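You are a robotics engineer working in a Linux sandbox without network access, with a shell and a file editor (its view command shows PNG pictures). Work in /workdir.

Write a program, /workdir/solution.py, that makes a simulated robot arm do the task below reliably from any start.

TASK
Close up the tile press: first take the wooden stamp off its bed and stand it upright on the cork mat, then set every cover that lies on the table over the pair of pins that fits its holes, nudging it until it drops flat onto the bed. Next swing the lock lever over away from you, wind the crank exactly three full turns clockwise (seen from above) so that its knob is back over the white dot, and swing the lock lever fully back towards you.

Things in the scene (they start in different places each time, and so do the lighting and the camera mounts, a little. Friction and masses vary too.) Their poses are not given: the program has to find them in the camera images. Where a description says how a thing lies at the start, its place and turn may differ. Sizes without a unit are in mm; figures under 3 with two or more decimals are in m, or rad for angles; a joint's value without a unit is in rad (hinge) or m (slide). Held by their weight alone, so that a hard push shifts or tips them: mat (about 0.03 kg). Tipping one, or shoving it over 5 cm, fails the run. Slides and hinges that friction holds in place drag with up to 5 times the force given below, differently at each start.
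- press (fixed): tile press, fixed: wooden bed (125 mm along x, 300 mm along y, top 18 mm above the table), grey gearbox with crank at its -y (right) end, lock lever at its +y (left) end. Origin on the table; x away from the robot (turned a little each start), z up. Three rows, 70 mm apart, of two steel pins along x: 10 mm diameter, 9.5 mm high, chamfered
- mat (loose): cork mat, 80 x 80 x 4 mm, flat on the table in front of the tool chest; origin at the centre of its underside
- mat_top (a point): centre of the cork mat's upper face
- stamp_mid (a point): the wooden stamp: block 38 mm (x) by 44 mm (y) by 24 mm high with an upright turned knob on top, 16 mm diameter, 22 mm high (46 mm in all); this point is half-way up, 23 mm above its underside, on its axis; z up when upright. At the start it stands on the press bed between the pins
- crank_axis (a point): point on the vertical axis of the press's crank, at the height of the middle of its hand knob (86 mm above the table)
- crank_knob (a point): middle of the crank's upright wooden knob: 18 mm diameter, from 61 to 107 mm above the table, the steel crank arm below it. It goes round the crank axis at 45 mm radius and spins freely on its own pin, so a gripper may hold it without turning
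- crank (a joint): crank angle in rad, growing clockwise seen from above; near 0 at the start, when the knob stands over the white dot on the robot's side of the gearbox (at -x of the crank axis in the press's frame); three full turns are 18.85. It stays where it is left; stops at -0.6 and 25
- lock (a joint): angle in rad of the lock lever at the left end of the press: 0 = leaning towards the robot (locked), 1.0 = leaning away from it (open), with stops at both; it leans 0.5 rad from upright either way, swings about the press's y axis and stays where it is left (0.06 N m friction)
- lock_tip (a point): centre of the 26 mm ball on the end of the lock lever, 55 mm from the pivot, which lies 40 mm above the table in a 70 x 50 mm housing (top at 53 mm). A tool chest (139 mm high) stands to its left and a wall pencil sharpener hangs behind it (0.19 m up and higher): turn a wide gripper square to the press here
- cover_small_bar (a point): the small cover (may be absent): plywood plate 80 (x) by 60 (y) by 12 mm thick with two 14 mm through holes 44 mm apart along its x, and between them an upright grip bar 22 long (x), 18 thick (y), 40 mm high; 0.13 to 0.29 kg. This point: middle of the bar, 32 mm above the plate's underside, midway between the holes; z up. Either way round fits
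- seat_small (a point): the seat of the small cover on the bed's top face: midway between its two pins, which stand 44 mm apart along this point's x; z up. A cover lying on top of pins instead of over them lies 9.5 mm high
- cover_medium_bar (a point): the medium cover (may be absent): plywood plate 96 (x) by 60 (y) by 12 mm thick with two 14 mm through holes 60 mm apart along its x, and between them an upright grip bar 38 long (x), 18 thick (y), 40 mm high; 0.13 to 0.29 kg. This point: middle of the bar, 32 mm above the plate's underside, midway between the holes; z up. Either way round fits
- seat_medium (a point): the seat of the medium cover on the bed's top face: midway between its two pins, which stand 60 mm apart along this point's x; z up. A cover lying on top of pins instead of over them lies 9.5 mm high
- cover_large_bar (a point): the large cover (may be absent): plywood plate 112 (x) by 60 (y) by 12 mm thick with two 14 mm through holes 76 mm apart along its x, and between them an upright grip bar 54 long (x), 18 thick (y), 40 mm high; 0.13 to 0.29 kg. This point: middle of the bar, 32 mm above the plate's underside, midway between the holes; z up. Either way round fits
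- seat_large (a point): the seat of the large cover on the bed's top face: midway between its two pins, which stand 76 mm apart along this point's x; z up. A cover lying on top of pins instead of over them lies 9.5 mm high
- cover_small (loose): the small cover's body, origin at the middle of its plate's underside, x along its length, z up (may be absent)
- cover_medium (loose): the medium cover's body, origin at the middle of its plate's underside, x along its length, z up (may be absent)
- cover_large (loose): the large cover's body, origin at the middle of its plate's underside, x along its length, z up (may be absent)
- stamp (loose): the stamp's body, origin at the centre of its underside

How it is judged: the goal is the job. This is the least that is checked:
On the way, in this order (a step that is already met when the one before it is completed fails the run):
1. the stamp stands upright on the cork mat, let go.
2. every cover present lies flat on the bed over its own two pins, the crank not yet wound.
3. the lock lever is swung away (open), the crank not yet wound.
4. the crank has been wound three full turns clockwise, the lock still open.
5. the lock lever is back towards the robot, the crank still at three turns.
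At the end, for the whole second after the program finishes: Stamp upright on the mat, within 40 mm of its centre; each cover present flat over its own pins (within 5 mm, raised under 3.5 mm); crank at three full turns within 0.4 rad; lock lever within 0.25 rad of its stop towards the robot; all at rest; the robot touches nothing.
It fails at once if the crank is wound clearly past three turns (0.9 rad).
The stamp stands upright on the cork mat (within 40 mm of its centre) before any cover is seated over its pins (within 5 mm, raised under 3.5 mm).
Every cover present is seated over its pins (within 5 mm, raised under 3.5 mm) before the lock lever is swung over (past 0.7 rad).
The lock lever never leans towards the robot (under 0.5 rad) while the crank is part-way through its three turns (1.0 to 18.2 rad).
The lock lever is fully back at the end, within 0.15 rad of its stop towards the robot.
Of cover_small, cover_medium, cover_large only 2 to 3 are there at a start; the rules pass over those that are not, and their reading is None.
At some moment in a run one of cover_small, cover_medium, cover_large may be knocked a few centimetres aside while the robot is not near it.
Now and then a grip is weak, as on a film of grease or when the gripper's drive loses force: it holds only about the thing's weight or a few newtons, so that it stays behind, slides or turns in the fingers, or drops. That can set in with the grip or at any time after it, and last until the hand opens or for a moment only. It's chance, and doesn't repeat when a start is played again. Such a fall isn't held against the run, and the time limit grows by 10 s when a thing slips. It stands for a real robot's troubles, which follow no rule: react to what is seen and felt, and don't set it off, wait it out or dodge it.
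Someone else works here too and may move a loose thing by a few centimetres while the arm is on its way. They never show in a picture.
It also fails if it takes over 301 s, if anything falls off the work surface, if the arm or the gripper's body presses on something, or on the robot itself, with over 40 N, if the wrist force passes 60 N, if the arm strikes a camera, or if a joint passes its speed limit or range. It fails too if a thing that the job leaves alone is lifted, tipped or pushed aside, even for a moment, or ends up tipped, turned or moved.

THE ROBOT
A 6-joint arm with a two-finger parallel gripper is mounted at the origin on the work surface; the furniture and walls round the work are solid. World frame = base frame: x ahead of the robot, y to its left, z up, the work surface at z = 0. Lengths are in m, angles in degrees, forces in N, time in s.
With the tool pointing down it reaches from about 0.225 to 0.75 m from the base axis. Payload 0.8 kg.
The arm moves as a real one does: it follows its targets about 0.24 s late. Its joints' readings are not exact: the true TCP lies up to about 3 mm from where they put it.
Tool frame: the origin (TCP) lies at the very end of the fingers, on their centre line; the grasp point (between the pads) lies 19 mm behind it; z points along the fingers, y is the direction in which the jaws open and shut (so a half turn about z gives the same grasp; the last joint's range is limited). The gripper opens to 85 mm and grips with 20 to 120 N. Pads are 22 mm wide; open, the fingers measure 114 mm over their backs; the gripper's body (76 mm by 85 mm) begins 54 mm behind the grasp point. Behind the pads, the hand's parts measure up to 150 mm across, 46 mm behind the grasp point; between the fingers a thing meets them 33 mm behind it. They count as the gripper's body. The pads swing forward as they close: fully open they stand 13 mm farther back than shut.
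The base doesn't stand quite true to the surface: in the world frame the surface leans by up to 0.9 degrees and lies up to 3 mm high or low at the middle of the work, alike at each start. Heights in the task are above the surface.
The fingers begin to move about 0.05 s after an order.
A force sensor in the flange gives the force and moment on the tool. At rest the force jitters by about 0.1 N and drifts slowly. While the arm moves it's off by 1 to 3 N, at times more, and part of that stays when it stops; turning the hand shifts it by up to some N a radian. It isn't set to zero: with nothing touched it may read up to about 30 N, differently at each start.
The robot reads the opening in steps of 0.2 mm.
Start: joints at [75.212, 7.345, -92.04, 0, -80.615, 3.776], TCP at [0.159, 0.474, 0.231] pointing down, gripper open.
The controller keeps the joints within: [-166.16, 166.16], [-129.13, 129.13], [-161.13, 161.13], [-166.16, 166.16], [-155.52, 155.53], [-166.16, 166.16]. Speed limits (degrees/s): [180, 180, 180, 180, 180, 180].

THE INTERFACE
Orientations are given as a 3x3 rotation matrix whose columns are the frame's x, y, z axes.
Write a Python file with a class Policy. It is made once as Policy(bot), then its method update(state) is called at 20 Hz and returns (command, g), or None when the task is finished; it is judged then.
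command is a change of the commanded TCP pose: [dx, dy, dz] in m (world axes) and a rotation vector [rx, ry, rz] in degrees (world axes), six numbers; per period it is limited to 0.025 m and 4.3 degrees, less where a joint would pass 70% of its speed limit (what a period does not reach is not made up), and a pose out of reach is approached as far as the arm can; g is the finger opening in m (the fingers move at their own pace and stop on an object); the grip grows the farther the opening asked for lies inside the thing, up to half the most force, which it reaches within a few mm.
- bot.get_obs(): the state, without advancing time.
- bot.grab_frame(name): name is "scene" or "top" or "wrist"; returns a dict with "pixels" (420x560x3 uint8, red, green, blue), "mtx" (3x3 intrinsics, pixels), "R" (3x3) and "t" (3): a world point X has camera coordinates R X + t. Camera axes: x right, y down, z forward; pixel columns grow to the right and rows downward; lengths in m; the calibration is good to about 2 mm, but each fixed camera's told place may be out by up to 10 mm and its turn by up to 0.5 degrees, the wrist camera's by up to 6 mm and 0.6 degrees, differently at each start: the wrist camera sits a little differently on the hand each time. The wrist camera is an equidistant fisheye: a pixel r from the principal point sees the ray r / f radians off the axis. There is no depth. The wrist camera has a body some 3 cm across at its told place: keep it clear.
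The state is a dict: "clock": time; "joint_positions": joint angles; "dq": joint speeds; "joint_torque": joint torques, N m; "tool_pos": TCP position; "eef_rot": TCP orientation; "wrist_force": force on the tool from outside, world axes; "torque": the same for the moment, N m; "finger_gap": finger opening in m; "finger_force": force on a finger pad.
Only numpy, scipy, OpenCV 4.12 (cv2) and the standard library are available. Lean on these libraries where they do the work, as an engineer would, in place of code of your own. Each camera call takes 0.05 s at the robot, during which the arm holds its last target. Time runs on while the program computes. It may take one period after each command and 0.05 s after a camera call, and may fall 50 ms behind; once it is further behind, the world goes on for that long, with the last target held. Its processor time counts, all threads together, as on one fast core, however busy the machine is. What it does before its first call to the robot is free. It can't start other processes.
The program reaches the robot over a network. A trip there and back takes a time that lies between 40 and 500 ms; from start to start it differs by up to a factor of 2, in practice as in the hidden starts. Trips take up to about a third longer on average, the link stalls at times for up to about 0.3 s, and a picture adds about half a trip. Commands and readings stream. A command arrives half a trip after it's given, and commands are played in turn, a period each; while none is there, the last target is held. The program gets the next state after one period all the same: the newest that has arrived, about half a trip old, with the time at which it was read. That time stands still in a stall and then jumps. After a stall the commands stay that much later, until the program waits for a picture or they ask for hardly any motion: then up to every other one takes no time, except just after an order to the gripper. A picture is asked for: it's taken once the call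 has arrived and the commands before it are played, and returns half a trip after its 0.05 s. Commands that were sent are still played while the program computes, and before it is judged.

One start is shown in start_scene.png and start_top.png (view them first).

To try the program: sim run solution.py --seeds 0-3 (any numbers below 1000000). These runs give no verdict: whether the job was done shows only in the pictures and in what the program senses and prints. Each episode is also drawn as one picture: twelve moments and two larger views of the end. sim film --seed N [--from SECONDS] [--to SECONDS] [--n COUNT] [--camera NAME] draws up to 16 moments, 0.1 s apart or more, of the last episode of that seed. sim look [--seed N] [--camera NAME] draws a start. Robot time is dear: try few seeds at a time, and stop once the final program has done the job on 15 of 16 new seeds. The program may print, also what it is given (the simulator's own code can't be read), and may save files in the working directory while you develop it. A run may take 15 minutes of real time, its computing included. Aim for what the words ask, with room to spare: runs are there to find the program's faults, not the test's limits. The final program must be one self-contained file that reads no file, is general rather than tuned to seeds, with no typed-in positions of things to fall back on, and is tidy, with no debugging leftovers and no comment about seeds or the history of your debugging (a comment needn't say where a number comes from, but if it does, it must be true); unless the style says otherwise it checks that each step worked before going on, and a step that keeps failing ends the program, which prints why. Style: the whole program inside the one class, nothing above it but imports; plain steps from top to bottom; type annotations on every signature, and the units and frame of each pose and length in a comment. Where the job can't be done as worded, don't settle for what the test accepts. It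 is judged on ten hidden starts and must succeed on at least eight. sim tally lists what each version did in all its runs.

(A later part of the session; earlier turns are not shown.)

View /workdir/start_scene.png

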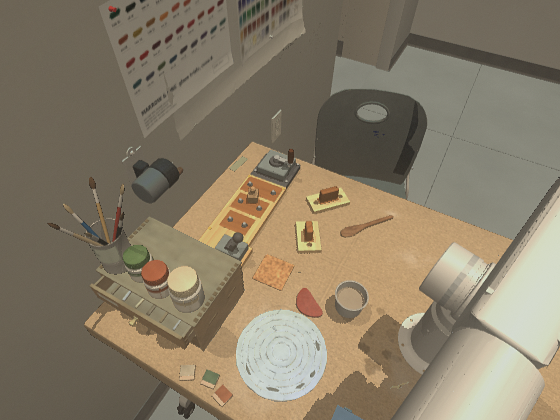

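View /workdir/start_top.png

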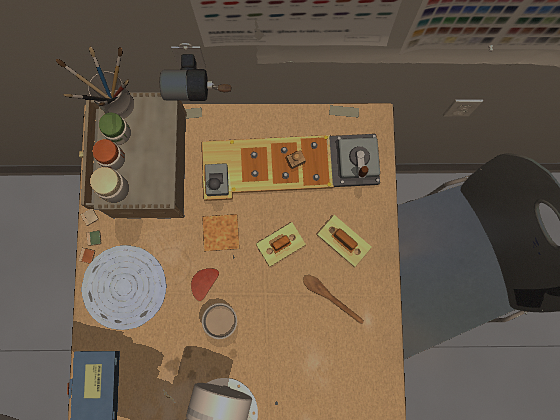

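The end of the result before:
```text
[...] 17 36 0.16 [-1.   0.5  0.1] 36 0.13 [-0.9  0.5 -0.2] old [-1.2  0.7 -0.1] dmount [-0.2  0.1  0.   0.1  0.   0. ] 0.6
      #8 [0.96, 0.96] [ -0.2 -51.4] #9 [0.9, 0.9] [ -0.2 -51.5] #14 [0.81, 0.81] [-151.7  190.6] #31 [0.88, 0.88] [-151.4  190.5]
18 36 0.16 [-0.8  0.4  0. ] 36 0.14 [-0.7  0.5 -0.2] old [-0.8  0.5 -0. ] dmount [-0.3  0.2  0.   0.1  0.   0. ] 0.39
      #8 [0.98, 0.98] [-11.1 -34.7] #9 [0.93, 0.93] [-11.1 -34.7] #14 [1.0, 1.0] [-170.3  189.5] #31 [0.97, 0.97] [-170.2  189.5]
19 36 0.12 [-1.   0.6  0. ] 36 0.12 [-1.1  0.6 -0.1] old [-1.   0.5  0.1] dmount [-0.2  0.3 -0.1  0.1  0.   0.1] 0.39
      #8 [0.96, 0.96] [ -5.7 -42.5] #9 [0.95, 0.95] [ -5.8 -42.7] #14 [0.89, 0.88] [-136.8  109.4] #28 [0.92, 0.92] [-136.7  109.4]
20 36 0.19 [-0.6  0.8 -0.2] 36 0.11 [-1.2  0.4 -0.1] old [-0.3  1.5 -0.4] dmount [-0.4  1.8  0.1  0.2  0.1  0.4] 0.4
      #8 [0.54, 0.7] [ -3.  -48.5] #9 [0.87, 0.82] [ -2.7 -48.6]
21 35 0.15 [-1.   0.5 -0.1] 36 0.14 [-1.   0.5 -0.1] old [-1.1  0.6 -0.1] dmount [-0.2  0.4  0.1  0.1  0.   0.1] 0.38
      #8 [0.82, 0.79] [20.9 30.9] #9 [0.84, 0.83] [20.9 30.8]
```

```bash
cd /workdir && awk 'length>108' solution.py; wc solution.py; md5sum solution.py; cat solution.py | head -480
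```

```bash
cd /workdir && sed -n '481,1000p' solution.py
```

```text
 1002  6937 59186 solution.py
f10bafefbe0a0bf88580b6228e3e2433  solution.py
from types import SimpleNamespace
from typing import Any, Generator, Optional

import cv2
import numpy as np
from scipy.ndimage import map_coordinates
from scipy.optimize import least_squares
from scipy.spatial.transform import Rotation


class Policy:
    """Closes up the tile press: stamp, covers, lock open, three crank turns, lock shut.

    Lengths are in m, angles in rad, forces in N and times in s unless a comment says otherwise.
    A pose is a 4x4 matrix; `a_from_b` takes b coordinates to a coordinates.
    Press frame: origin on the table under the middle of the six pins, x away from the robot,
        y towards the lock, z the table's normal. Poses and points are in it unless noted.
    Hand frame: the tool frame turned half about x, so z points up, the jaws move along y and
        the wrist camera sits on the +x side.
    Body frame of a loose thing: origin at the middle of its underside, z up.
    """

    # A stretch of motion: yields one (command, finger opening) a period and returns its result.
    Steps = Generator[tuple[np.ndarray, float], None, Any]

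    PERIOD = 0.05  # s
    TOOL_FROM_HAND = np.diag([1.0, -1.0, -1.0, 1.0])

    # The press's own dimensions: m, press frame. Where the crank and the lock sit relative to
    # the pins was measured in pictures.
    BED_TOP = 0.018
    SEAT_Y = {"small": 0.07, "medium": 0.0, "large": -0.07}
    PIN_SPACING = {"small": 0.044, "medium": 0.060, "large": 0.076}
    CRANK_BOSS = np.array([0.0, -0.170, 0.0425])  # centre of the dark disc round the crank axis
    BOSS_RADIUS = 0.0235
    CRANK_RADIUS = 0.045
    LOCK_PIVOT = np.array([-0.036, 0.157, 0.040])
    LEVER_LENGTH = 0.055
    BALL_RADIUS = 0.013

    TRAVEL_Z = 0.115  # m, press frame: TCP height that clears the crank's knob and the lock's ball
    WIDE_OPEN = 0.085  # m between the fingers

    # Colours as log(R/G) and log(G/B) less the table's, which shadows hardly change. For each
    # material: the ratio in which its edges show best, and boxes (R/G from, to, G/B from, to).
    MATERIALS = {
        "plywood": (1, [(-0.40, 0.10, 0.035, 0.185), (-0.40, -0.15, -0.02, 0.185)]),
        "hole": (1, [(-0.15, 1.0, -1.0, 0.035), (-1.0, 1.0, -1.0, -0.02), (0.10, 1.0, -1.0, 1.0)]),
        "red wood": (0, [(0.12, 0.50, 0.09, 0.70)]),
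        "cork": (1, [(-0.25, 0.24, 0.09, 0.30)]),
        "stamp wood": (1, [(0.012, 0.15, -0.03, 0.115)]),
        "dark wood": (0, [(0.12, 0.70, -0.20, 0.45)]),
        "steel": (1, [(-0.50, -0.06, -0.60, -0.10)]),
        "pin": (1, [(-0.50, 0.20, -0.60, 0.12)]),  # wide: a smudged lens tints it like the bed
    }

    def __init__(self, bot: Any) -> None:
        self.bot = bot
        self.state = bot.get_obs()
        self.opening = self.WIDE_OPEN  # m, commanded
        self.held_width = 0.0  # m, width of the thing in the fingers, 0 when they are empty
        self.let_go = 0.0  # m, opening that frees the thing gripped without touching its neighbours
        self.world_from_press = np.eye(4)  # in the arm's own reckoning
        self.top_world_from_press = np.eye(4)  # in the top camera's reckoning
        self.wrist_from_told = np.eye(4)  # corrects the wrist camera's told pose
        self.world_from_hand = self.hand_reading()  # the commanded pose
        self.table_colour: dict[str, np.ndarray] = {}  # by camera
        self.shapes = self.build_shapes()
        self.pins = np.array([(side * self.PIN_SPACING[name] / 2, y, self.BED_TOP)
                              for name, y in self.SEAT_Y.items() for side in (-1, 1)])  # m, press frame
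        self.poses: dict[str, np.ndarray] = {}  # loose things as last seen, press frame
        self.covers: list[str] = []  # those present
        self.clutter = np.zeros((0, 2))  # x, y (m, press frame) taken up by things to leave alone
        self.lifted: set[str] = set()  # things that have been lifted, and so may have fallen
        self.felt_down: set[str] = set()  # things the arm has felt reach the mat or the bed
        self.crank_axis = self.CRANK_BOSS[:2].copy()  # m, press frame
        self.crank_angle = 0.0  # rad, clockwise from the white dot, whole turns included
        self.steps = self.job()

    def update(self, state: dict) -> Optional[tuple[np.ndarray, float]]:
        self.state = state
        try:
            return next(self.steps, None)
        except RuntimeError as reason:
            print(f"Giving up: {reason}")
            return None

    # ------------------------------------------------------------------ the job

    def job(self) -> Steps:
        """The whole job in order. A step that keeps failing raises a RuntimeError that says why."""
        self.survey()
        yield from self.calibrate()
        yield from self.place("stamp")
        for cover in self.covers:
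            yield from self.place(cover)
        for name in reversed(["stamp", *self.covers[:-1]]):  # in case any was moved meanwhile
            yield from self.place(name)
        yield from self.swing_lock(0.5)  # rad from upright: away from the robot
        yield from self.wind_crank(6 * np.pi)  # rad clockwise
        yield from self.swing_lock(-0.5)  # rad from upright: towards the robot
        self.say("the press is closed up")

    def survey(self) -> None:
        """Finds the press and the loose things roughly, in the top camera's picture."""
        reach_middle = self.pose(0.48, 0.0, 0.0)  # m, world frame
        score, press = self.search(self.look("top"), "press", reach_middle, (0.2, 0.35),
                                   np.radians(np.arange(-20, 21, 2.0)))
        if score < 0.3:
            raise RuntimeError("the press is not in the top camera's picture")
        self.world_from_press = self.top_world_from_press = press
        view = self.look("top")
        found = {name: self.search_table(view, name) for name in ("mat", *self.SEAT_Y)}
        bed_middle = self.pose(0, 0, self.BED_TOP)  # m, press frame
        found["stamp"] = self.search(view, "stamp", bed_middle, (0.05, 0.1))
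        # A cover also resembles the other sizes, so the best match claims each place first.
        for score, name in sorted(((found[name][0], name) for name in found), reverse=True):
            pose = found[name][1]
            if score > 0.35 and all(self.apart(pose, other) > 0.04 for other in self.poses.values()):
                self.poses[name] = pose
        # Nearest to the bed first, which clears the way for the others.
        distances = {name: self.apart(pose, bed_middle) for name, pose in self.poses.items()}
        self.covers = sorted(distances.keys() & self.SEAT_Y.keys(), key=distances.get)
        if len(self.covers) < 2 or "stamp" not in self.poses or "mat" not in self.poses:
            raise RuntimeError(f"things are missing: only {sorted(self.poses)} were found")
        self.clutter = self.find_clutter(view)
        self.say(f"found the press, the stamp, the mat and the covers {self.covers}")

    def calibrate(self) -> Steps:
        """Measures the press's pose and the wrist camera's mount in several views of the pins."""
        # Hand poses: m, press frame; yaw, pitch, roll in degrees. Turning the hand reveals the
        # camera's sideways offset, leaning it the offset along the fingers.
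        stations = [(-0.05, -0.04, 0.15, 60, 0, 0), (-0.06, 0.0, 0.13, 0, 0, 0),
                    (-0.07, 0.0, 0.13, 0, -22, 0), (-0.03, 0.0, 0.13, -90, 18, 0),
                    (-0.03, 0.04, 0.13, -90, -14, 15), (-0.01, 0.01, 0.13, -135, 0, 0)]
        clear_of_chest = self.hand()
        clear_of_chest[:2, 3] = (-0.22, 0.1)  # m, press frame
        yield from self.move(clear_of_chest, speed=0.35)
        views = []
        for x, y, z, *angles in stations:
            yield from self.move(self.pose(x, y, z, *np.radians(angles)))
            yield from self.settle()
            views.append(self.look("wrist"))
        _, shift = self.search(views[0], "press", np.eye(4), (0.04, 0.04), np.radians([-2.0, 0.0, 2.0]))
        self.correct(views, np.eye(4), shift)
        for find_pins in (self.find_pin_blobs, self.find_pin_rims):  # roughly, then finely
            count, error = self.adjust(views, [find_pins(view) for view in views])
        if error > 1.0:
            raise RuntimeError(f"calibration failed: the pins are {error:.1f} px off")
        self.say(f"calibrated on {count} pin sightings, {error:.2f} px off")

    def adjust(self, views: list[SimpleNamespace], sightings: list[tuple]) -> tuple[int, float]:
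        """Fits mount and press to each view's sightings: pins (m, press frame) and their pixels.
        Returns the number of sightings and their typical error (px)."""
        count = sum(len(pins) for pins, _ in sightings)
        if count < 14:
            raise RuntimeError(f"calibration failed: only {count} pins seen")

        def misfit(change: np.ndarray) -> np.ndarray:
            """Pixel errors for a change of the mount (first six) and of the press (last six),
            with a light pull towards the told mount."""
            mount, press = self.pose(*change[:6]), self.pose(*change[6:])
            errors = [self.project(view, pins, mount @ view.camera_from_press @ press) - pixels
                      for view, (pins, pixels) in zip(views, sightings)]
            return np.r_[np.vstack(errors).ravel(), 60 * self.coordinates(mount @ self.wrist_from_told)]

        fit = least_squares(misfit, np.zeros(12), loss="soft_l1", f_scale=0.5, x_scale=0.01)
        self.correct(views, self.pose(*fit.x[:6]), self.pose(*fit.x[6:]))
        return count, float(np.median(np.abs(fit.fun)))

    def correct(self, views: list[SimpleNamespace], mount: np.ndarray, press: np.ndarray) -> None:
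        """Applies a change of the mount (camera frame) and of the press's pose (press frame)."""
        self.wrist_from_told = mount @ self.wrist_from_told
        self.world_from_press = self.world_from_press @ press
        for view in views:
            view.camera_from_press = mount @ view.camera_from_press @ press

    def place(self, name: str) -> Steps:
        """Takes the stamp to the mat or a cover to its seat, until it is seen to be there."""
        for _ in range(7):
            yield from self.inspect(name)
            if self.in_place(name):
                self.say(f"{name}: in place")
                return
            if (yield from self.pick(name)):
                yield from (self.stand_stamp() if name == "stamp" else self.seat_cover(name))
            yield from self.release()
        raise RuntimeError(f"{name}: still not in place after several tries")

    # ------------------------------------------------------------------ stamp and covers

    def inspect(self, name: str) -> Steps:
        """Hovers over a thing and measures its pose, and those of its neighbours in view."""
        for _ in range(3):
            yield from self.travel(self.at_travel_height(self.grasp_pose(name, self.needs_endways(name))))
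            view = self.look("wrist")
            if self.locate(view, name):
                for other in self.poses:
                    if other != name and (other == "mat" or not self.in_place(other)):
                        self.locate(view, other, least_score=0.55, least_quality=0.75)
                return
            self.say(f"{name}: not where it was, searching the table")
            yield from self.park()
            score, pose = self.search_table(self.look("top"), name)
            if score > 0.2:
                self.poses[name] = pose
        raise RuntimeError(f"{name}: not to be found standing upright anywhere")

    def in_place(self, name: str) -> bool:
        """Whether a thing was both felt to land where it belongs and last seen there."""
        pose = self.poses[name]
        if name == "stamp":
            looks_right = self.apart(pose, self.poses["mat"]) < 0.02 and self.tilt(pose) < 0.2
        else:
            looks_right = (self.apart(pose, self.seat(name)) < 0.004 and self.tilt(pose) < 0.07
                           and pose[2, 3] < self.BED_TOP + 0.0035)
        return looks_right and name in self.felt_down

    def grasp_pose(self, name: str, endways: bool) -> np.ndarray:
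        """The hand pose (press frame) that holds the stamp's knob, or a cover's bar by its
        sides or its ends."""
        pose = self.poses[name]
        if name == "stamp":
            # This heading keeps the hand's wide side off the chest and the lock at the mat.
            yaw = np.radians(-135) - np.arctan2(pose[1, 0], pose[0, 0])
            return pose @ self.pose(0, 0, 0.027, yaw)  # m, body frame
        if endways:
            pose = pose @ self.pose(0, 0, 0.005, -np.pi / 2)  # m, body frame
        if pose[0, 0] < 0:
            pose = pose @ self.pose(0, 0, 0, np.pi)
        # Leaning back keeps the wrist camera away from the wall behind the press.
        return pose @ self.pose(0.002, 0, 0.019, pitch=np.radians(-8))  # m, body frame

    def needs_endways(self, name: str) -> bool:
        """Whether a cover lies so near the crank's knob, the lock's ball or the clutter that the
        hand has more room gripping its bar by the ends."""
        tops = np.array([(*self.knob(0.0), 0.107), (*self.ball(-0.45)[:2], 0.1),
                         *((x, y, 0.08) for x, y in self.clutter)])  # m, press frame
        # Half sizes along x and y of the finger links and of the gripper's body: m, hand frame.
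        half_sizes = np.array([(0.022, 0.07), (0.036, 0.043)])
        room = []  # m
        for endways in (False, True):
            offsets = np.abs(self.apply(np.linalg.inv(self.grasp_pose(name, endways)), tops)[:, None, :2])
            room.append((offsets - half_sizes).max(axis=-1).min() - self.BALL_RADIUS)
        return room[0] < min(0.003, room[1])

    def pick(self, name: str) -> Steps:
        """Grips a thing after a last look from just above it. Returns whether it is held."""
        self.felt_down.discard(name)
        endways = self.needs_endways(name)
        width = 0.016 if name == "stamp" else self.PIN_SPACING[name] - 0.022 if endways else 0.018  # m
        if endways:
            self.say(f"{name}: lies close to something tall, gripping its bar by the ends")
        before = self.grasp_pose(name, endways)
        if self.apart(before, self.hand()) > 0.02 or before[:3, 1] @ self.hand()[:3, 1] < 0.9:
            yield from self.travel(self.at_travel_height(before))
        yield from self.move(before @ self.pose(0, 0, 0.04), speed=0.12)  # m, hand frame
        yield from self.settle()
        seen = self.locate(self.look("wrist"), name)
        grasp = self.grasp_pose(name, endways)
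        if grasp[:3, 1] @ before[:3, 1] < 0:  # the same grasp, half a turn round
            grasp = self.poses[name] @ self.pose(0, 0, 0, np.pi) @ np.linalg.inv(self.poses[name]) @ grasp
        if not seen or self.apart(grasp, before) > 0.01 or grasp[:3, 0] @ before[:3, 0] < 0.97:
            self.say(f"{name}: has moved")
            return False
        yield from self.set_fingers(width + 0.02)
        yield from self.move(grasp @ self.pose(0, 0, 0.036))  # m, hand frame
        if not (yield from self.move(grasp, speed=0.04, force_limit=10.0)):
            self.say(f"{name}: the fingers met something on the way down")
            return False
        yield from self.settle()
        return (yield from self.grip(name, width))

    def stand_stamp(self) -> Steps:
        """Carries the gripped stamp to the mat and lowers it until it stands."""
        hand_from_stamp = yield from self.carry("stamp", self.poses["mat"], height=0.042)
        if hand_from_stamp is None:
            return
        self.locate(self.look("wrist"), "mat", least_score=0.05)
        target = self.hand()  # m, press frame
        target[:2, 3] += self.poses["mat"][:2, 3] - self.poses["stamp"][:2, 3]
        yield from self.move(target, speed=0.08)
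        standing = target[2, 3] - (target @ hand_from_stamp)[2, 3] + 0.004  # m, TCP height on the mat
        target[2, 3] = standing + 0.005
        if (yield from self.move(target, speed=0.015, force_limit=6.0)):
            yield from self.settle()
            target[2, 3] = standing - 0.006
            yield from self.move(target, speed=0.005, force_limit=2.5)
        self.poses["stamp"] = self.hand() @ hand_from_stamp
        if not self.dropped() and self.poses["stamp"][2, 3] < 0.015:
            self.felt_down.add("stamp")

    def seat_cover(self, name: str) -> Steps:
        """Carries the gripped cover over its pins and lowers it, nudging it if it rests on them."""
        seat = self.seat(name)
        hand_from_cover = yield from self.carry(name, seat, height=0.046)
        if hand_from_cover is None:
            return
        seated = seat @ np.linalg.inv(hand_from_cover)  # hand pose, press frame
        # Offsets from `seated`: m, press frame. The pins' tops are 0.0095 above it.
        for dx, dy in ((0, 0), (0.003, 0), (-0.003, 0), (0, 0.003), (0, -0.003)):
            over_pins = self.pose(dx, dy, 0.012) @ seated
            if not (yield from self.move(over_pins, speed=0.012, force_limit=8.0)):
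                break
            yield from self.settle()
            if (yield from self.move(self.pose(dx, dy, 0.004) @ seated, speed=0.005, force_limit=6.0)):
                yield from self.move(self.pose(dx, dy, -0.005) @ seated, speed=0.005, force_limit=5.0)
            yield from self.settle()
            self.poses[name] = self.hand() @ hand_from_cover
            if self.slipping():
                break
            if self.poses[name][2, 3] < self.BED_TOP + 0.004:
                self.felt_down.add(name)
                break
            self.say(f"{name}: rests on the pins, nudging it")
            yield from self.move(self.pose(0, 0, 0.003) @ self.hand())

    def carry(self, name: str, goal: np.ndarray, height: float) -> Steps:
        """Lifts the gripped thing and takes it over `goal`, its underside `height` (m) above
        the table, so that a fall is a short one. Returns its pose in the hand frame, or None
        if it has slipped or met something."""
        self.lifted.add(name)
        start = self.poses[name]
        # Either way round fits: take the one that points a cover's x along the hand's +x or +y.
        if name != "stamp" and start[:3, 0] @ self.hand()[:3, :2].sum(axis=1) < 0:
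            start = start @ self.pose(0, 0, 0, np.pi)
        hand_from_body = np.linalg.inv(self.hand()) @ start
        goal_yaw = np.arctan2(start[1, 0], start[0, 0]) if name == "stamp" else 0.0
        for waypoint in self.plan_route(name, start, goal, goal_yaw, height):
            arrived = yield from self.move(waypoint @ np.linalg.inv(hand_from_body), speed=0.07,
                                           force_limit=15.0)
            self.poses[name] = self.hand_reading() @ hand_from_body  # where it would have fallen
            yield from self.settle()
            if self.dropped():
                self.say(f"{name}: slipped out of the fingers")
                return None
            self.poses[name] = self.hand() @ hand_from_body
            if self.has_slid(name) or not arrived:
                self.say(f"{name}: is slipping or has met something, setting it down")
                yield from self.set_down(name)
                return None
            hand_from_body = np.linalg.inv(self.hand()) @ self.poses[name]
        return hand_from_body

    def has_slid(self, name: str) -> bool:
        """Looks whether the held thing still sits as it was gripped, and updates its pose."""
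        view = self.look("wrist")
        pads = self.hand() @ self.pose(0, 0, 0.019)  # m, hand frame
        slips = [self.pose(0, 0, -sag) for sag in (0.0, 0.009, 0.017, 0.025)]  # m, press frame
        slips += [pads @ self.pose(0, 0, 0, pitch=pitch) @ np.linalg.inv(pads) for pitch in (-0.2, 0.2)]
        fits = [self.fit(view, name, slip @ self.poses[name], (0.003, 0.003, 0.001, 0.015, 0.004, 0.004))
                for slip in slips]
        best = int(np.argmax([quality + 0.15 * (i == 0) for i, (quality, _) in enumerate(fits)]))
        self.poses[name] = fits[best][1]
        return best != 0 or fits[0][0] < 0.25

    def set_down(self, name: str) -> Steps:
        """Lowers the held thing onto whatever is under it."""
        self.held_width = 0.0
        lowered = self.pose(0, 0, -self.poses[name][2, 3] - 0.003) @ self.hand()  # m, press frame
        yield from self.move(lowered, speed=0.01, force_limit=3.0)

    def plan_route(self, name: str, start: np.ndarray, goal: np.ndarray, goal_yaw: float,
                   height: float) -> list[np.ndarray]:
        """Level body poses (press frame) from over `start` to over `goal` by way of one via
        point: round everything that stands up if there is room, else over it."""
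        # Obstacles as discs: x, y, radius, top (m, press frame). First the lock's ball and the
        # crank's knob, with room for the hand, then their housings, the clutter, the stamp and
        # the grip bars.
        discs = [(*self.ball(-0.5)[:2], 0.04, 0.108), (*self.knob(0.0), 0.04, 0.107)]
        discs += [(self.LOCK_PIVOT[0] + dx, self.LOCK_PIVOT[1], 0.027, 0.053) for dx in (-0.012, 0.012)]
        discs += [(x, self.CRANK_BOSS[1] + 0.03, 0.018, 0.045) for x in (-0.035, -0.012, 0.012, 0.035)]
        discs += [(x, y, 0.008, 0.08) for x, y in self.clutter]
        for other, pose in self.poses.items():
            if other == name:
                continue
            if other == "stamp":
                discs.append((*pose[:2, 3], 0.029, pose[2, 3] + 0.046))
            elif other in self.covers:
                for along in np.array([-1, 0, 1]) * (self.PIN_SPACING[other] - 0.04) / 2:
                    discs.append((*(pose[:2, 3] + along * pose[:2, 0]), 0.012, pose[2, 3] + 0.052))
        discs = np.array(discs)
        half_size = self.shapes[name][0][1][:, :2].max(axis=0)  # m, body frame
        first = np.array([*start[:2, 3], np.arctan2(start[1, 0], start[0, 0])])  # x, y, yaw
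        last = np.array([*goal[:2, 3], goal_yaw])
        low, high = np.minimum(first, last), np.maximum(first, last)
        vias = np.stack(np.meshgrid(np.linspace(low[0], high[0], 8),
                                    np.linspace(low[1] - 0.03, high[1] + 0.03, 11),
                                    np.linspace(first[2], last[2], 3)), axis=-1).reshape(-1, 3)
        paths = np.concatenate([np.linspace(first, vias, 14), np.linspace(vias, last, 14)])
        offset = (discs[:, 0] + 1j * discs[:, 1] - (paths[..., :1] + 1j * paths[..., 1:2])) \
            * np.exp(-1j * paths[..., 2:])  # discs in the body frame, as complex numbers
        room = np.hypot(np.maximum(np.abs(offset.real) - half_size[0], 0),
                        np.maximum(np.abs(offset.imag) - half_size[1], 0)) - discs[:, 2]
        # Whatever is already this near at either end only counts if the route comes nearer.
        in_way = room < np.minimum(0.01, np.minimum(room[0], room[-1]) - 0.002)
        heights = np.where(in_way, discs[:, 3] + 0.015, 0.0).max(axis=(0, 2)).clip(height)
        lengths = np.linalg.norm(np.diff(paths[..., :2], axis=0), axis=-1).sum(axis=0)
        elbow_room = room.min(axis=-1).clip(0, 0.03).mean(axis=0)  # m
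        best = np.argmin(10 * heights + lengths - elbow_room)
        z = max(heights[best], start[2, 3] + 0.01)  # m
        return [self.pose(x, y, z, yaw) for x, y, yaw in (first, vias[best], last)]

    # ------------------------------------------------------------------ lock and crank

    def swing_lock(self, goal: float) -> Steps:
        """Swings the lever to the stop at `goal` (rad from upright, positive away from the
        robot), until it is seen to be there."""
        leans = np.linspace(-0.6, 0.6, 121)  # rad
        for attempt in range(5):
            x, y = self.LOCK_PIVOT[:2] + (-0.01, 0.005 - 0.005 * attempt)  # m, press frame
            yield from self.travel(self.pose(x, y, self.TRAVEL_Z + 0.01) @ self.lock_turn())
            view = self.look("wrist")
            score, index = self.find_disc(view, self.ball(leans), self.BALL_RADIUS, is_ball=True)
            if score < 0.25:
                self.say("the lock lever's ball does not show")
                continue
            self.say(f"the lock lever leans {leans[index]:+.2f} rad")
            if abs(leans[index] - goal) < 0.055:
                return
            yield from self.push_lever(leans[index], goal)
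        raise RuntimeError("the lock lever is not seen at its stop after several tries")

    def push_lever(self, lean: float, goal: float) -> Steps:
        """Cages the ball between half-open fingers and pushes it from `lean` to `goal` (rad)."""
        ball_from_hand = self.lock_turn() @ self.pose(0, 0, -0.013)  # m, hand frame
        back_off = self.pose(0, 0, 0.038)  # m, hand frame
        yield from self.set_fingers(0.036)  # m
        around_ball = self.pose(*self.ball(lean)) @ ball_from_hand
        yield from self.move(around_ball @ back_off)
        yield from self.settle()
        if (yield from self.move(around_ball, speed=0.03, force_limit=10.0)):
            yield from self.settle()
            # The fingers stand 5 mm off the ball, so the hand has to lead it by as much.
            lead = self.pose(np.sign(goal) * 0.005, 0, 0)  # m, press frame
            resting = np.array(self.state["wrist_force"])
            # Over the top, then slowly into the stop: lean (rad), speed (m/s), force limit (N).
            # The leaning hand rides up the ball when it pulls, so it has to go further that way.
            into_stop = (goal + 0.04, 0.005, 15.0) if goal > 0 else (goal - 0.1, 0.005, 20.0)
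            for to, speed, force_limit in ((0.0, 0.02, 20.0), (0.75 * goal, 0.02, 20.0), into_stop):
                if (to - lean) * goal < 0:  # the lever is already past this point
                    continue
                pose = lead @ self.pose(*self.ball(to)) @ ball_from_hand
                if not (yield from self.move(pose, speed, force_limit, resting)):
                    break
            yield from self.settle()
            yield from self.move(np.linalg.inv(lead) @ self.hand(), speed=0.02)
            yield from self.set_fingers(0.046)  # m
        yield from self.move(self.hand() @ back_off)

    def lock_turn(self) -> np.ndarray:
        """The hand's turn at the lock (press frame): its narrow side towards the tool chest,
        leaning away from the pencil sharpener."""
        return self.pose(0, 0, 0, np.radians(-90), roll=np.radians(14))

    def ball(self, lean: float | np.ndarray) -> np.ndarray:
        """Centre(s) of the lever's ball (m, press frame) at `lean` rad from upright."""
        direction = np.stack([np.sin(lean), np.zeros_like(lean), np.cos(lean)], axis=-1)
        return self.LOCK_PIVOT + self.LEVER_LENGTH * direction

    def wind_crank(self, goal: float) -> Steps:
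        """Winds the crank to `goal` (rad), taking a new grip whenever the knob gets away."""
        for attempt in range(8):
            y = self.CRANK_BOSS[1] + 0.07 - 0.015 * (attempt % 2)  # m, puts the camera over the axis
            yield from self.travel(self.pose(-0.01, y, 0.135, np.radians(-90)))  # m, press frame
            if not self.measure_crank(self.look("wrist")):
                self.say("the crank's axis or knob does not show")
                continue
            self.say(f"the crank stands at {self.crank_angle:.2f} rad")
            if abs(self.crank_angle - goal) < 0.12:
                return
            grasp = self.knob_grasp(self.crank_angle)
            self.opening = 0.045  # m
            yield from self.move(self.pose(0, 0, 0.055) @ grasp)  # m, press frame
            yield from self.settle()
            if (yield from self.move(grasp, speed=0.05, force_limit=10.0)):
                yield from self.settle()
                resting = np.array(self.state["wrist_force"])
                if (yield from self.grip("crank knob", 0.018)):
                    yield from self.turn_knob(goal, resting)
```

```text
            yield from self.release()
        raise RuntimeError("the crank is not seen at three turns after several tries")

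    def knob(self, angle: float | np.ndarray) -> np.ndarray:
        """x, y of the crank knob (m, press frame) at the crank angle(s) `angle`."""
        return self.crank_axis + self.CRANK_RADIUS * np.stack([-np.cos(angle), np.sin(angle)], axis=-1)

    def knob_grasp(self, angle: float) -> np.ndarray:
        """The hand pose (press frame) on the knob, camera and wrist leaning off the wall."""
        pads = self.pose(*self.knob(angle), 0.089, np.radians(-160), np.radians(7))  # m, press frame
        return pads @ self.pose(0, 0, -0.017)  # m, hand frame

    def turn_knob(self, goal: float, resting: np.ndarray) -> Steps:
        """Leads the gripped knob round to `goal`, yielding to any radial force. `resting` is
        the force reading (N, world axes) with nothing touched."""
        start = self.crank_angle
        goal += 0.05 * np.sign(goal - start)  # the arm yields by about this much to the crank's drag
        give = np.zeros(2)  # m, press frame: how far the hand's circle has yielded
        for share in self.ramp(abs(goal - start) / 0.8):
            yield self.command(self.pose(*give, 0) @ self.knob_grasp(start + share * (goal - start)))
            pads = self.apply(self.hand_reading(), np.array([0, 0, 0.017]))  # m, press frame
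            radial = pads[:2] - self.crank_axis
            radial /= np.linalg.norm(radial)
            self.crank_angle += self.wrap(np.arctan2(radial[1], -radial[0]) - self.crank_angle)
            force = self.world_from_press[:3, :3].T @ (self.state["wrist_force"] - resting)
            if self.slipping() or np.linalg.norm(force) > 35.0:
                self.say("the crank knob has slipped in the fingers")
                return
            give += radial * (force[:2] @ radial) * 8e-6  # m per N and period

    def measure_crank(self, view: SimpleNamespace) -> bool:
        """Measures the crank's axis, and its angle within half a turn of the one reckoned.
        Returns whether both showed."""
        offsets = np.mgrid[-8:9, -8:9, 0:1].reshape(3, -1).T * 0.0004  # m
        score, index = self.find_disc(view, self.CRANK_BOSS + offsets, self.BOSS_RADIUS, is_ball=False)
        if score < 0.15:
            return False
        self.crank_axis = (self.CRANK_BOSS + offsets[index])[:2]
        angles = self.crank_angle + np.linspace(-np.pi, np.pi, 360, endpoint=False)
        knobs = np.c_[self.knob(angles), np.zeros(len(angles))]
        surface = self.prism(0, 0, 0.0075, (0.065, 0.08, 0.095, 0.107))  # m, about the knob's foot
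        pixels = self.project(view, knobs[:, None] + surface)
        scores = self.likeness(self.sample(view.ratios, pixels), "dark wood").mean(axis=1)
        quality, pose = self.fit(view, "knob", self.pose(*knobs[np.argmax(scores)]),
                                 spread=(0.01, 0.01, 0.001, 0.001, 0.001, 0.001), spans=(14, 8, 4))
        radial = pose[:2, 3] - self.crank_axis
        if quality < 0.3 or abs(np.linalg.norm(radial) - self.CRANK_RADIUS) > 0.006:
            return False
        self.crank_angle += self.wrap(np.arctan2(radial[1], -radial[0]) - self.crank_angle)
        return True

    # ------------------------------------------------------------------ arm and fingers

    def hand_reading(self) -> np.ndarray:
        """The hand's pose as the joints report it, press frame."""
        tool = np.eye(4)
        tool[:3, :3], tool[:3, 3] = self.state["eef_rot"], self.state["tool_pos"]
        return np.linalg.inv(self.world_from_press) @ tool @ self.TOOL_FROM_HAND

    def hand(self) -> np.ndarray:
        """The hand's commanded pose, press frame."""
        return np.linalg.inv(self.world_from_press) @ self.world_from_hand

    def command(self, pose: np.ndarray) -> tuple[np.ndarray, float]:
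        """The one period's command that takes the hand to `pose` (press frame)."""
        old, new = self.world_from_hand, self.world_from_press @ pose
        self.world_from_hand = new
        turn = Rotation.from_matrix(new[:3, :3] @ old[:3, :3].T).as_rotvec(degrees=True)
        return np.r_[new[:3, 3] - old[:3, 3], turn], self.opening

    def ramp(self, duration: float) -> np.ndarray:
        """Shares of a move done after each period: a steady pace with soft ends."""
        pace = np.convolve(np.ones(int(duration / self.PERIOD) + 1), np.ones(6))
        return np.cumsum(pace) / pace.sum()

    def move(self, pose: np.ndarray, speed: float = 0.25, force_limit: float = 25.0,
             resting: Optional[np.ndarray] = None) -> Steps:
        """Moves the hand straight to `pose` (press frame) at `speed` (m/s). Stops and returns
        False if the grip fails, or the force differs by `force_limit` from `resting`
        (N, world axes; by default the reading at the outset)."""
        first, last = self.coordinates(self.hand()), self.coordinates(pose)
        distance, turn = np.linalg.norm(last[:3] - first[:3]), np.linalg.norm(last[3:] - first[3:])
        if resting is None:
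            resting = np.array(self.state["wrist_force"])
        for share in self.ramp(max(distance / speed, turn / 1.25)):
            yield self.command(self.pose(*(first + share * (last - first))))
            if self.slipping():
                return False
            if np.linalg.norm(self.state["wrist_force"] - resting) > force_limit:
                # The commands run ahead of the arm: take them back to where it met the force.
                first = self.coordinates(self.hand())
                last = self.coordinates(self.hand_reading())
                for share in (0.25, 0.5, 0.75, 1.0):
                    yield self.command(self.pose(*(first + share * (last - first))))
                return False
        return True

    def settle(self) -> Steps:
        """Waits until the arm stands still, at its target or held off it by a load."""
        since = self.state["clock"]
        for _ in range(50):
            yield np.zeros(6), self.opening
            lag = np.linalg.norm(self.hand_reading()[:3, 3] - self.hand()[:3, 3])  # m
            waited = self.state["clock"] - since
            if waited > (0.35 if lag < 0.001 else 0.9) and np.abs(self.state["dq"]).max() < 0.35:
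                return

    def rise(self) -> Steps:
        """Goes straight up to the travelling height."""
        if self.hand()[2, 3] < self.TRAVEL_Z - 0.001:
            yield from self.move(self.at_travel_height(self.hand()), speed=0.15)

    def at_travel_height(self, pose: np.ndarray) -> np.ndarray:
        """A hand pose (press frame) raised to the travelling height."""
        return self.pose(0, 0, self.TRAVEL_Z - pose[2, 3]) @ pose

    def travel(self, pose: np.ndarray) -> Steps:
        """Takes the empty hand to `pose` (press frame) over everything, and opens it wide."""
        yield from self.rise()
        self.opening = self.WIDE_OPEN
        if not (yield from self.move(pose)):
            raise RuntimeError("the hand ran into something on its way")
        yield from self.set_fingers(self.WIDE_OPEN)
        yield from self.settle()

    def park(self) -> Steps:
        """Takes the arm out of the top camera's view of the work."""
        yield from self.rise()
        yaw = np.clip(self.coordinates(self.hand())[3], -1.0, 1.0)
        yield from self.travel(self.pose(-0.25, 0.2, 0.2, yaw))  # m, press frame
        yield from self.travel(self.pose(-0.3, 0.32, 0.22, yaw))  # m, press frame

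    def set_fingers(self, opening: float) -> Steps:
        """Orders `opening` (m) and waits until the fingers are there or have stopped on a thing."""
        self.opening = opening
        gaps = []  # m, one for each new reading
        clock = self.state["clock"]
        for _ in range(50):
            if abs(self.state["finger_gap"] - opening) < 0.0015:
                return
            yield np.zeros(6), opening
            if self.state["clock"] > clock:
                clock = self.state["clock"]
                gaps.append(self.state["finger_gap"])
            if len(gaps) > 12 and np.ptp(gaps[-4:]) < 0.0003:
                return

    def grip(self, name: str, width: float) -> Steps:
        """Closes firmly on a thing `width` (m) wide. Returns whether it is firmly held."""
        self.held_width, self.let_go = width, width + 0.016
        for _ in range(3):
            yield from self.set_fingers(width - 0.012)
            gap, force = self.state["finger_gap"], self.state["finger_force"]
            if self.dropped() or gap > width + 0.002:
                self.say(f"{name}: missed, the fingers closed to {gap * 1000:.1f} mm")
                return False
            if not self.slipping():
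                return True
            self.say(f"{name}: the grip is weak ({force:.0f} N), taking a new one")
            yield from self.set_fingers(self.let_go)
        return False

    def dropped(self) -> bool:
        """Whether the fingers have closed past the thing; a firm grip reads some 4 mm too narrow."""
        return self.state["finger_gap"] < self.held_width - 0.007

    def slipping(self) -> bool:
        return self.dropped() or (self.held_width > 0 and self.state["finger_force"] < 30.0)

    def release(self) -> Steps:
        """Lets go and rises."""
        self.held_width = 0.0
        yield from self.settle()
        yield from self.set_fingers(max(self.let_go, self.opening))
        self.let_go = 0.0
        yield from self.rise()

    # ------------------------------------------------------------------ seeing

    def build_shapes(self) -> dict[str, list[tuple[str, np.ndarray]]]:
        """Each thing as convex parts from the bottom up: material, corners (m, body frame)."""
        shapes = {
            "mat": [("cork", self.box(0, 0.08, 0.08, 0, 0.004))],
            # The stamp's block as it shows in pictures, which is smaller than its stated size.
            "stamp": [("stamp wood", self.box(0, 0.035, 0.027, 0, 0.024)),
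                      ("stamp wood", self.prism(0, 0, 0.007, (0.024, 0.046)))],
            "knob": [("dark wood", self.prism(0, 0, 0.009, (0.062, 0.107)))],
            "pin": [("pin", self.prism(0, 0, 0.008, (0.0,))),  # the dark disc that it stands on
                    ("pin", np.vstack([self.prism(0, 0, 0.005, (0.0, 0.006)),
                                       self.prism(0, 0, 0.0035, (0.0095,))]))],
            "press": [],
        }
        for name, spacing in self.PIN_SPACING.items():
            shapes[name] = [("plywood", self.box(0, spacing + 0.036, 0.06, 0, 0.012)),
                            ("hole", self.prism(-spacing / 2, 0, 0.007, (0, 0.012))),
                            ("hole", self.prism(spacing / 2, 0, 0.007, (0, 0.012))),
                            ("red wood", self.box(0, spacing - 0.018, 0.024, 0.012, 0.0125)),
                            ("red wood", self.box(0, spacing - 0.023, 0.017, 0.012, 0.051))]
            y, top = self.SEAT_Y[name], self.BED_TOP
            shapes["press"].append(("red wood", self.box(y, spacing + 0.036, 0.06, top, top)))
            shapes["press"] += [("steel", self.prism(x, y, 0.008, (top,)))
                                for x in (-spacing / 2, spacing / 2)]
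        shapes["press"].append(("steel", self.box(-0.16, 0.12, 0.12, top, top)))
        return shapes

    def look(self, camera: str) -> SimpleNamespace:
        """Takes a picture. Returns it as colour ratios and log brightness, with its camera."""
        frame = self.bot.grab_frame(camera)
        told = np.eye(4)  # camera from world
        told[:3, :3], told[:3, 3] = frame["R"], frame["t"]
        levels = cv2.GaussianBlur(frame["pixels"].astype(np.float32), (0, 0), 0.7)
        glare = 14 if camera == "wrist" else 0  # grey levels by which the lens washes colours out
        logs = np.log(np.maximum(levels - glare, 3))
        view = SimpleNamespace(
            matrix=np.asarray(frame["mtx"]), fisheye=camera == "wrist", brightness=logs.mean(axis=2),
            ratios=logs[..., :2] - logs[..., 1:], usable=np.ones(logs.shape[:2], np.float32),
            camera_from_press=told @ self.top_world_from_press)
        if view.fisheye:
            view.camera_from_press = self.wrist_from_told @ told @ self.world_from_press
            # The black gripper reaches into the lower part of the picture.
            black = ((levels.max(axis=2) < 42) & (view.ratios[..., 0] < 0.4)).astype(np.uint8)
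            black[:230] = 0
            black = cv2.morphologyEx(black, cv2.MORPH_OPEN, np.ones((5, 5)))
            view.usable -= cv2.dilate(black, np.ones((9, 9)))
        if camera not in self.table_colour:
            # Most of the ground within the arm's reach (m, world frame) is bare table.
            ground = np.mgrid[0.25:0.65:0.004, -0.3:0.1:0.004, 0:1].reshape(3, -1).T
            pixels = self.project(view, ground, told)
            colours = self.sample(view.ratios, pixels)[self.sample(view.usable, pixels) > 0.5]
            counts, reds, yellows = np.histogram2d(*colours.T, 100, [(0, 0.8), (0, 0.8)])
            red, yellow = np.unravel_index(cv2.GaussianBlur(counts, (0, 0), 1).argmax(), counts.shape)
            self.table_colour[camera] = np.float32([reds[red], yellows[yellow]]) + 0.004
        view.ratios -= self.table_colour[camera]
        return view

    def project(self, view: SimpleNamespace, points: np.ndarray,
                camera_from_points: Optional[np.ndarray] = None) -> np.ndarray:
        """Pixels (column, row) of points (m; press frame unless a camera pose is given)."""
        if camera_from_points is None:
            camera_from_points = view.camera_from_press
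        local = self.apply(camera_from_points, points)
        off_axis = np.linalg.norm(local[..., :2], axis=-1, keepdims=True) + 1e-12
        depth = local[..., 2:]
        scale = np.arctan2(off_axis, depth) / off_axis if view.fisheye else 1 / depth
        return local[..., :2] * scale * np.diag(view.matrix)[:2] + view.matrix[:2, 2]

    @staticmethod
    def sample(image: np.ndarray, pixels: np.ndarray) -> np.ndarray:
        """Image values at fractional pixels (column, row); zero outside the picture."""
        if image.ndim == 3:
            return np.stack([Policy.sample(image[..., i], pixels) for i in range(image.shape[2])], -1)
        return map_coordinates(image, [pixels[..., 1], pixels[..., 0]], order=1)

    def likeness(self, ratios: np.ndarray, material: str) -> np.ndarray:
        """How much colours look like a material, from 0 to 1."""
        red, yellow = ratios[..., 0], ratios[..., 1]
        depth = np.max([np.min([red - r0, r1 - red, yellow - y0, y1 - yellow], axis=0)
                        for r0, r1, y0, y1 in self.MATERIALS[material][1]], axis=0)
        return np.clip(0.5 + depth / 0.025, 0, 1)

    def search(self, view: SimpleNamespace, name: str, around: np.ndarray, reach: tuple[float, float],
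               yaws: Optional[np.ndarray] = None) -> tuple[float, np.ndarray]:
< truncated lines 263-277 >
...arts))
        votes = np.stack([(2 * self.likeness(ratios, material) - 1) * usable
                          for material in materials], axis=-1).astype(np.float32)
        sight = centre - np.linalg.inv(view.camera_from_press)[:3, 3]
        parallax = -sight[:2] / sight[2]  # m sideways for each m above the plane
        free = np.ones((2 * (rows - margin) + 1, 2 * (columns - margin) + 1), np.uint8)
        for other in self.covers:  # the covers look alike, so keep off the others' places
            if other != name:
                gaps = grid[margin:-margin, margin:-margin, :2] - self.poses[other][:2, 3]
                free[np.linalg.norm(gaps, axis=-1) < 0.03] = 0
        best = (-np.inf, around)
        for yaw in yaws:
            labels = np.zeros((2 * margin + 1, 2 * margin + 1), np.uint8)
            for material, corners in parts:
                turned = self.apply(self.pose(0, 0, -face, yaw), corners)
                flat = (turned[:, :2] + turned[:, 2:] * parallax) / cell + margin
                hull = cv2.convexHull(np.round(16 * flat[:, ::-1]).astype(np.int32))
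                cv2.fillConvexPoly(labels, hull, materials.index(material) + 1, shift=4)
            template = np.stack([labels == i + 1 for i in range(len(materials))], -1).astype(np.float32)
            # Round the thing there should be anything but its main material.
            template[..., 0] -= (cv2.dilate(labels, np.ones((7, 7))) > 0) & (labels == 0)
            scores = cv2.matchTemplate(votes, template, cv2.TM_CCORR) / np.abs(template).sum()
            _, score, _, (column, row) = cv2.minMaxLoc(scores, free)
            if score > best[0]:
                best = (score, self.pose(*grid[row + margin, column + margin, :2], around[2, 3], yaw))
        return best

    def search_table(self, view: SimpleNamespace, name: str) -> tuple[float, np.ndarray]:
        """Searches the bed and all of the table in front of it (m, press frame)."""
        return self.search(view, name, self.pose(-0.14, 0, 0), (0.2, 0.28))

    def locate(self, view: SimpleNamespace, name: str, least_score: float = 0.15,
               least_quality: float = 0.35) -> bool:
        """Updates a thing's pose from a wrist picture, if it shows near its last place."""
        lying_flat = (0.02, 0.02, 0.0008, 0.2, 0.002, 0.002)  # m and rad, body frame
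        if name in self.covers and name in self.felt_down:
            quality, self.poses[name] = self.fit(view, name, self.seat(name), lying_flat)
            if quality > 0.45 and self.in_place(name):
                return True
            self.felt_down.discard(name)
        x, y = self.poses[name][:2, 3]
        floor = self.BED_TOP if abs(x) < 0.06 and -0.11 < y < 0.19 else 0.0  # m
        score, guess = self.search(view, name, self.pose(x, y, floor), (0.07, 0.07))
        if score < least_score:
            return False
        unmoved = self.pose(x, y, floor, self.coordinates(self.poses[name])[3])
        fits = [self.fit(view, name, start, lying_flat, spans=(12, 8, 5, 4)) for start in (guess, unmoved)]
        quality, pose = fits[int(fits[1][0] > fits[0][0])]
        if quality < 0.75 and name in self.lifted and name not in self.felt_down:
            # After a fall it may lie on pins or across an edge. Tips: m and rad, body frame.
            for pitch, roll in ((0, 0), (0.2, 0), (-0.2, 0), (0, 0.2), (0, -0.2)):
                tipped = guess @ self.pose(0, 0, 0.022, 0, pitch, roll) @ self.pose(0, 0, -0.016)
                askew_quality, askew = self.fit(view, name, tipped, (0.02, 0.02, 0.015, 0.3, 0.3, 0.3),
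                                                spans=(14, 10, 7, 4, 4))
                if askew_quality - 0.08 > quality and 0.002 < askew[2, 3] < 0.04:
                    quality, pose = askew_quality - 0.08, askew
        if quality < least_quality:
            return False
        self.poses[name] = pose
        return True

    def outline(self, view: SimpleNamespace, name: str, pose: np.ndarray) -> list[tuple]:
        """The colour edges a thing at `pose` shows: for each part its material, points along
        the edge (m, body frame), their pixels and the outward normals in the picture."""
        camera_from_body = view.camera_from_press @ pose
        labels = np.zeros(view.usable.shape, np.uint8)
        materials, rims = list(self.MATERIALS), []
        for material, corners in self.shapes[name]:
            if material == "hole":
                # One sees through it between the near half of its upper rim and the far half of its lower.
                rim = corners - corners.mean(axis=0)
                sight = np.linalg.inv(camera_from_body)[:3, 3] - corners.mean(axis=0)
                lean = sight[:2] / sight[2]
                open_part = (rim[:, :2] @ lean) * rim[:, 2] >= rim[:, 2] ** 2 * (lean @ lean)
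                if open_part.sum() < 6:
                    continue
                corners = corners[open_part]
            local = self.apply(camera_from_body, corners)
            order = cv2.convexHull(np.float32(local[:, :2] / local[:, 2:]), returnPoints=False)
            hull = corners[order[:, 0]]
            points = np.vstack([np.linspace(a, b, int(np.linalg.norm(b - a) / 0.002) + 1, endpoint=False)
                                for a, b in zip(hull, np.roll(hull, -1, axis=0))])
            pixels = self.project(view, points, camera_from_body)
            cv2.fillPoly(labels, [np.round(pixels).astype(np.int32)], materials.index(material) + 1)
            along = np.roll(pixels, -1, axis=0) - np.roll(pixels, 1, axis=0)
            normals = along[:, ::-1] * (1, -1) / (np.linalg.norm(along, axis=1, keepdims=True) + 1e-9)
            rims.append((material, points, pixels, normals))
        edges = []
        for material, points, pixels, normals in rims:
            label = materials.index(material) + 1
            shows = ((self.sample(labels, np.round(pixels - 2 * normals)) == label)
                     & (self.sample(labels, np.round(pixels + 2 * normals)) < label)
                     & (self.sample(view.usable, pixels) > 0.5))
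            edges.append((material, points[shows], pixels[shows], normals[shows]))
        return edges

    def fit(self, view: SimpleNamespace, name: str, guess: np.ndarray, spread: tuple[float, ...],
            spans: tuple[int, ...] = (8, 6, 4)) -> tuple[float, np.ndarray]:
        """Pulls a thing's outline onto the picture's edges, in rounds that look `spans` px to
        either side. `spread` is how far it may be from `guess` (body frame: x, y, z in m; yaw,
        pitch, roll in rad). Returns the share of the outline that lies on an edge, and the pose."""
        change = np.zeros(6)

        def misfit(trial: np.ndarray) -> np.ndarray:
            drawn = self.project(view, points, view.camera_from_press @ guess @ self.pose(*trial))
            return np.r_[((drawn - targets) * normals).sum(axis=1), 2 * trial / spread]

        def loss(squares: np.ndarray) -> np.ndarray:
            """Cauchy loss on the edges, so that stray ones count little; plain on the guess."""
            values = np.array([np.log1p(squares), 1 / (1 + squares), -1 / (1 + squares) ** 2])
            values[:, -6:] = squares[-6:], np.ones(6), np.zeros(6)
            return values * weights

        for span in spans:
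            edges = []
            for material, points, pixels, normals in self.outline(view, name, guess @ self.pose(*change)):
                # Plywood can be the colour of the bed, so a cover's bar and holes count more.
                worth = np.full(len(points), 0.25 if material == "plywood" else 1.0)
                targets, found = self.find_edges(view, material, pixels, normals, span)
                edges.append((points, targets, found, normals, worth))
            points, targets, found, normals, worth = map(np.concatenate, zip(*edges))
            if found.sum() < 15:
                return 0.0, guess
            points, targets, normals = points[found], targets[found], normals[found]
            weights = np.r_[worth[found], np.ones(6)]
            result = least_squares(misfit, change, loss=loss, f_scale=span / 4, max_nfev=8,
                                   x_scale=(0.001, 0.001, 0.001, 0.02, 0.02, 0.02))
            change = result.x
        on_edge = np.abs(result.fun[:-6]) < 1.5  # px
        return float(worth[found] @ on_edge / worth.sum()), guess @ self.pose(*change)

    def find_edges(self, view: SimpleNamespace, material: str, pixels: np.ndarray, normals: np.ndarray,
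                   span: int) -> tuple[np.ndarray, np.ndarray]:
        """Where the material ends along each normal, within `span` px, and whether it does."""
        steps = np.arange(-span, span + 1)
        across = pixels[:, None] + np.arange(-span - 3, span + 4)[:, None] * normals[:, None]
        ratios, usable = self.sample(view.ratios, across), self.sample(view.usable, across)
        like, level = self.likeness(ratios, material), ratios[..., self.MATERIALS[material][0]]
        slope = np.abs(level[:, 4:-2] - level[:, 2:-4])
        step = np.minimum(np.abs(level[:, 6:] - level[:, :-6]), 2 * slope)
        strength = (like[:, :-6] * (1 - 0.5 * like[:, 6:]) * usable[:, :-6] * usable[:, 6:]
                    * step / (step + 0.05))
        peaks = steps[np.argmax(strength * np.exp(-0.5 * (steps / span) ** 2), axis=1)]
        weights = (np.abs(steps - peaks[:, None]) <= 2) * slope ** 2 + 1e-12
        edges = pixels + (weights @ steps / weights.sum(axis=1))[:, None] * normals
        # Blur lets the brighter side's colour bleed over the edge.
        inner, outer = (self.sample(view.brightness, edges + side * normals) for side in (-2, 2))
        bleed = 0.6 * np.clip(outer - inner, -1.2, 1.2)  # px
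        return edges + bleed[:, None] * normals, strength.max(axis=1) > 0.18

    def find_clutter(self, view: SimpleNamespace) -> np.ndarray:
        """x, y (m, press frame) of points on the cup and other grey things in front of the work."""
        spots = np.moveaxis(np.mgrid[-0.38:-0.12:0.003, -0.18:0.3:0.003, 0.06:0.061], 0, -1)[:, :, 0]
        grey = self.likeness(self.sample(view.ratios, self.project(view, spots)), "steel") > 0.5
        _, blobs, stats, _ = cv2.connectedComponentsWithStats(grey.astype(np.uint8))
        solid = grey & (stats[blobs, cv2.CC_STAT_AREA] > 15)  # smaller ones are stains
        return np.unique(np.round(spots[solid][:, :2] / 0.015), axis=0) * 0.015

    def find_pin_blobs(self, view: SimpleNamespace) -> tuple[np.ndarray, np.ndarray]:
        """The pins (m, press frame) that show as round grey blobs, and the blobs' centre pixels."""
        grey = (view.ratios.sum(axis=2) < 0.12).astype(np.uint8)
        _, _, stats, centres = cv2.connectedComponentsWithStats(grey)
        _, _, width, height, area = stats.T
        pin_like = ((area > 120) & (area < 900) & (area > 0.65 * width * height)
                    & (np.abs(width - height) < 0.25 * width))
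        distances = np.linalg.norm(self.project(view, self.pins)[:, None] - centres, axis=-1)
        distances[:, ~pin_like] = np.inf
        seen = distances.min(axis=1) < 24  # px
        return self.pins[seen], centres[distances.argmin(axis=1)[seen]]

    def find_pin_rims(self, view: SimpleNamespace) -> tuple[np.ndarray, np.ndarray]:
        """The pins (m, press frame) whose outline shows where expected, and their feet's pixels."""
        fits = [self.fit(view, "pin", self.pose(*pin), (0.005, 0.005, 1e-4, 1e-3, 1e-3, 1e-3), spans=(5, 4))
                for pin in self.pins]
        seen = np.array([quality > 0.7 for quality, _ in fits])
        return self.pins[seen], self.project(view, np.array([pose[:3, 3] for _, pose in fits]))[seen]

    def find_disc(self, view: SimpleNamespace, centres: np.ndarray, radius: float,
                  is_ball: bool) -> tuple[float, int]:
        """Among `centres` (m, press frame), the best place for a dark level disc or dark ball.
        Returns the contrast round its rim (1 at most) and the index."""
        axes = np.broadcast_to([0.0, 0.0, 1.0], centres.shape)
        if is_ball:
            axes = centres - np.linalg.inv(view.camera_from_press)[:3, 3]
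        first = np.cross(axes, (1.0, 0.0, 0.0))
        angles = np.linspace(0, 2 * np.pi, 48, endpoint=False)[:, None]
        rim = np.cos(angles) * first[:, None] + np.sin(angles) * np.cross(axes, first)[:, None] \
            / np.linalg.norm(axes, axis=1)[:, None, None]
        rim /= np.linalg.norm(rim, axis=-1, keepdims=True)
        inner, outer = (self.sample(view.brightness, self.project(view, centres[:, None] + r * rim))
                        for r in (radius - 0.001, radius + 0.001))
        scores = np.tanh((outer - inner) / 0.25).mean(axis=1)
        return float(scores.max()), int(scores.argmax())

    # ------------------------------------------------------------------ geometry

    def seat(self, name: str) -> np.ndarray:
        """A seated cover's pose, press frame."""
        return self.pose(0, self.SEAT_Y[name], self.BED_TOP)

    @staticmethod
    def pose(x: float, y: float, z: float, yaw: float = 0.0, pitch: float = 0.0,
             roll: float = 0.0) -> np.ndarray:
        """The pose with this shift (m) and these turns (rad) about z, y and x."""
        matrix = np.eye(4)
        matrix[:3, :3] = Rotation.from_euler("ZYX", (yaw, pitch, roll)).as_matrix()
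        matrix[:3, 3] = x, y, z
        return matrix

    @staticmethod
    def coordinates(pose: np.ndarray) -> np.ndarray:
        """x, y, z (m) and yaw, pitch, roll (rad) of a pose."""
        return np.r_[pose[:3, 3], Rotation.from_matrix(pose[:3, :3]).as_euler("ZYX")]

    @staticmethod
    def apply(pose: np.ndarray, points: np.ndarray) -> np.ndarray:
        return points @ pose[:3, :3].T + pose[:3, 3]

    @staticmethod
    def apart(first: np.ndarray, second: np.ndarray) -> float:
        """Level distance (m) between two poses."""
        return float(np.linalg.norm(first[:2, 3] - second[:2, 3]))

    @staticmethod
    def tilt(pose: np.ndarray) -> float:
        """How far (rad) a pose is from upright."""
        return float(np.arccos(min(pose[2, 2], 1.0)))

    @staticmethod
    def wrap(angle: float) -> float:
        return (angle + np.pi) % (2 * np.pi) - np.pi

    @staticmethod
    def box(y: float, length: float, width: float, bottom: float, top: float) -> np.ndarray:
        """Corners (m) of a box centred on (0, y), `length` along x and `width` along y."""
        return np.array([(i * length / 2, y + j * width / 2, z)
                         for i in (-1, 1) for j in (-1, 1) for z in (bottom, top)])

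    @staticmethod
    def prism(x: float, y: float, radius: float, heights: tuple[float, ...]) -> np.ndarray:
        """Points (m) round an upright cylinder about (x, y), at each of `heights`."""
        return np.array([(x + radius * np.cos(angle), y + radius * np.sin(angle), z)
                         for angle in np.arange(16) * np.pi / 8 for z in heights])
```

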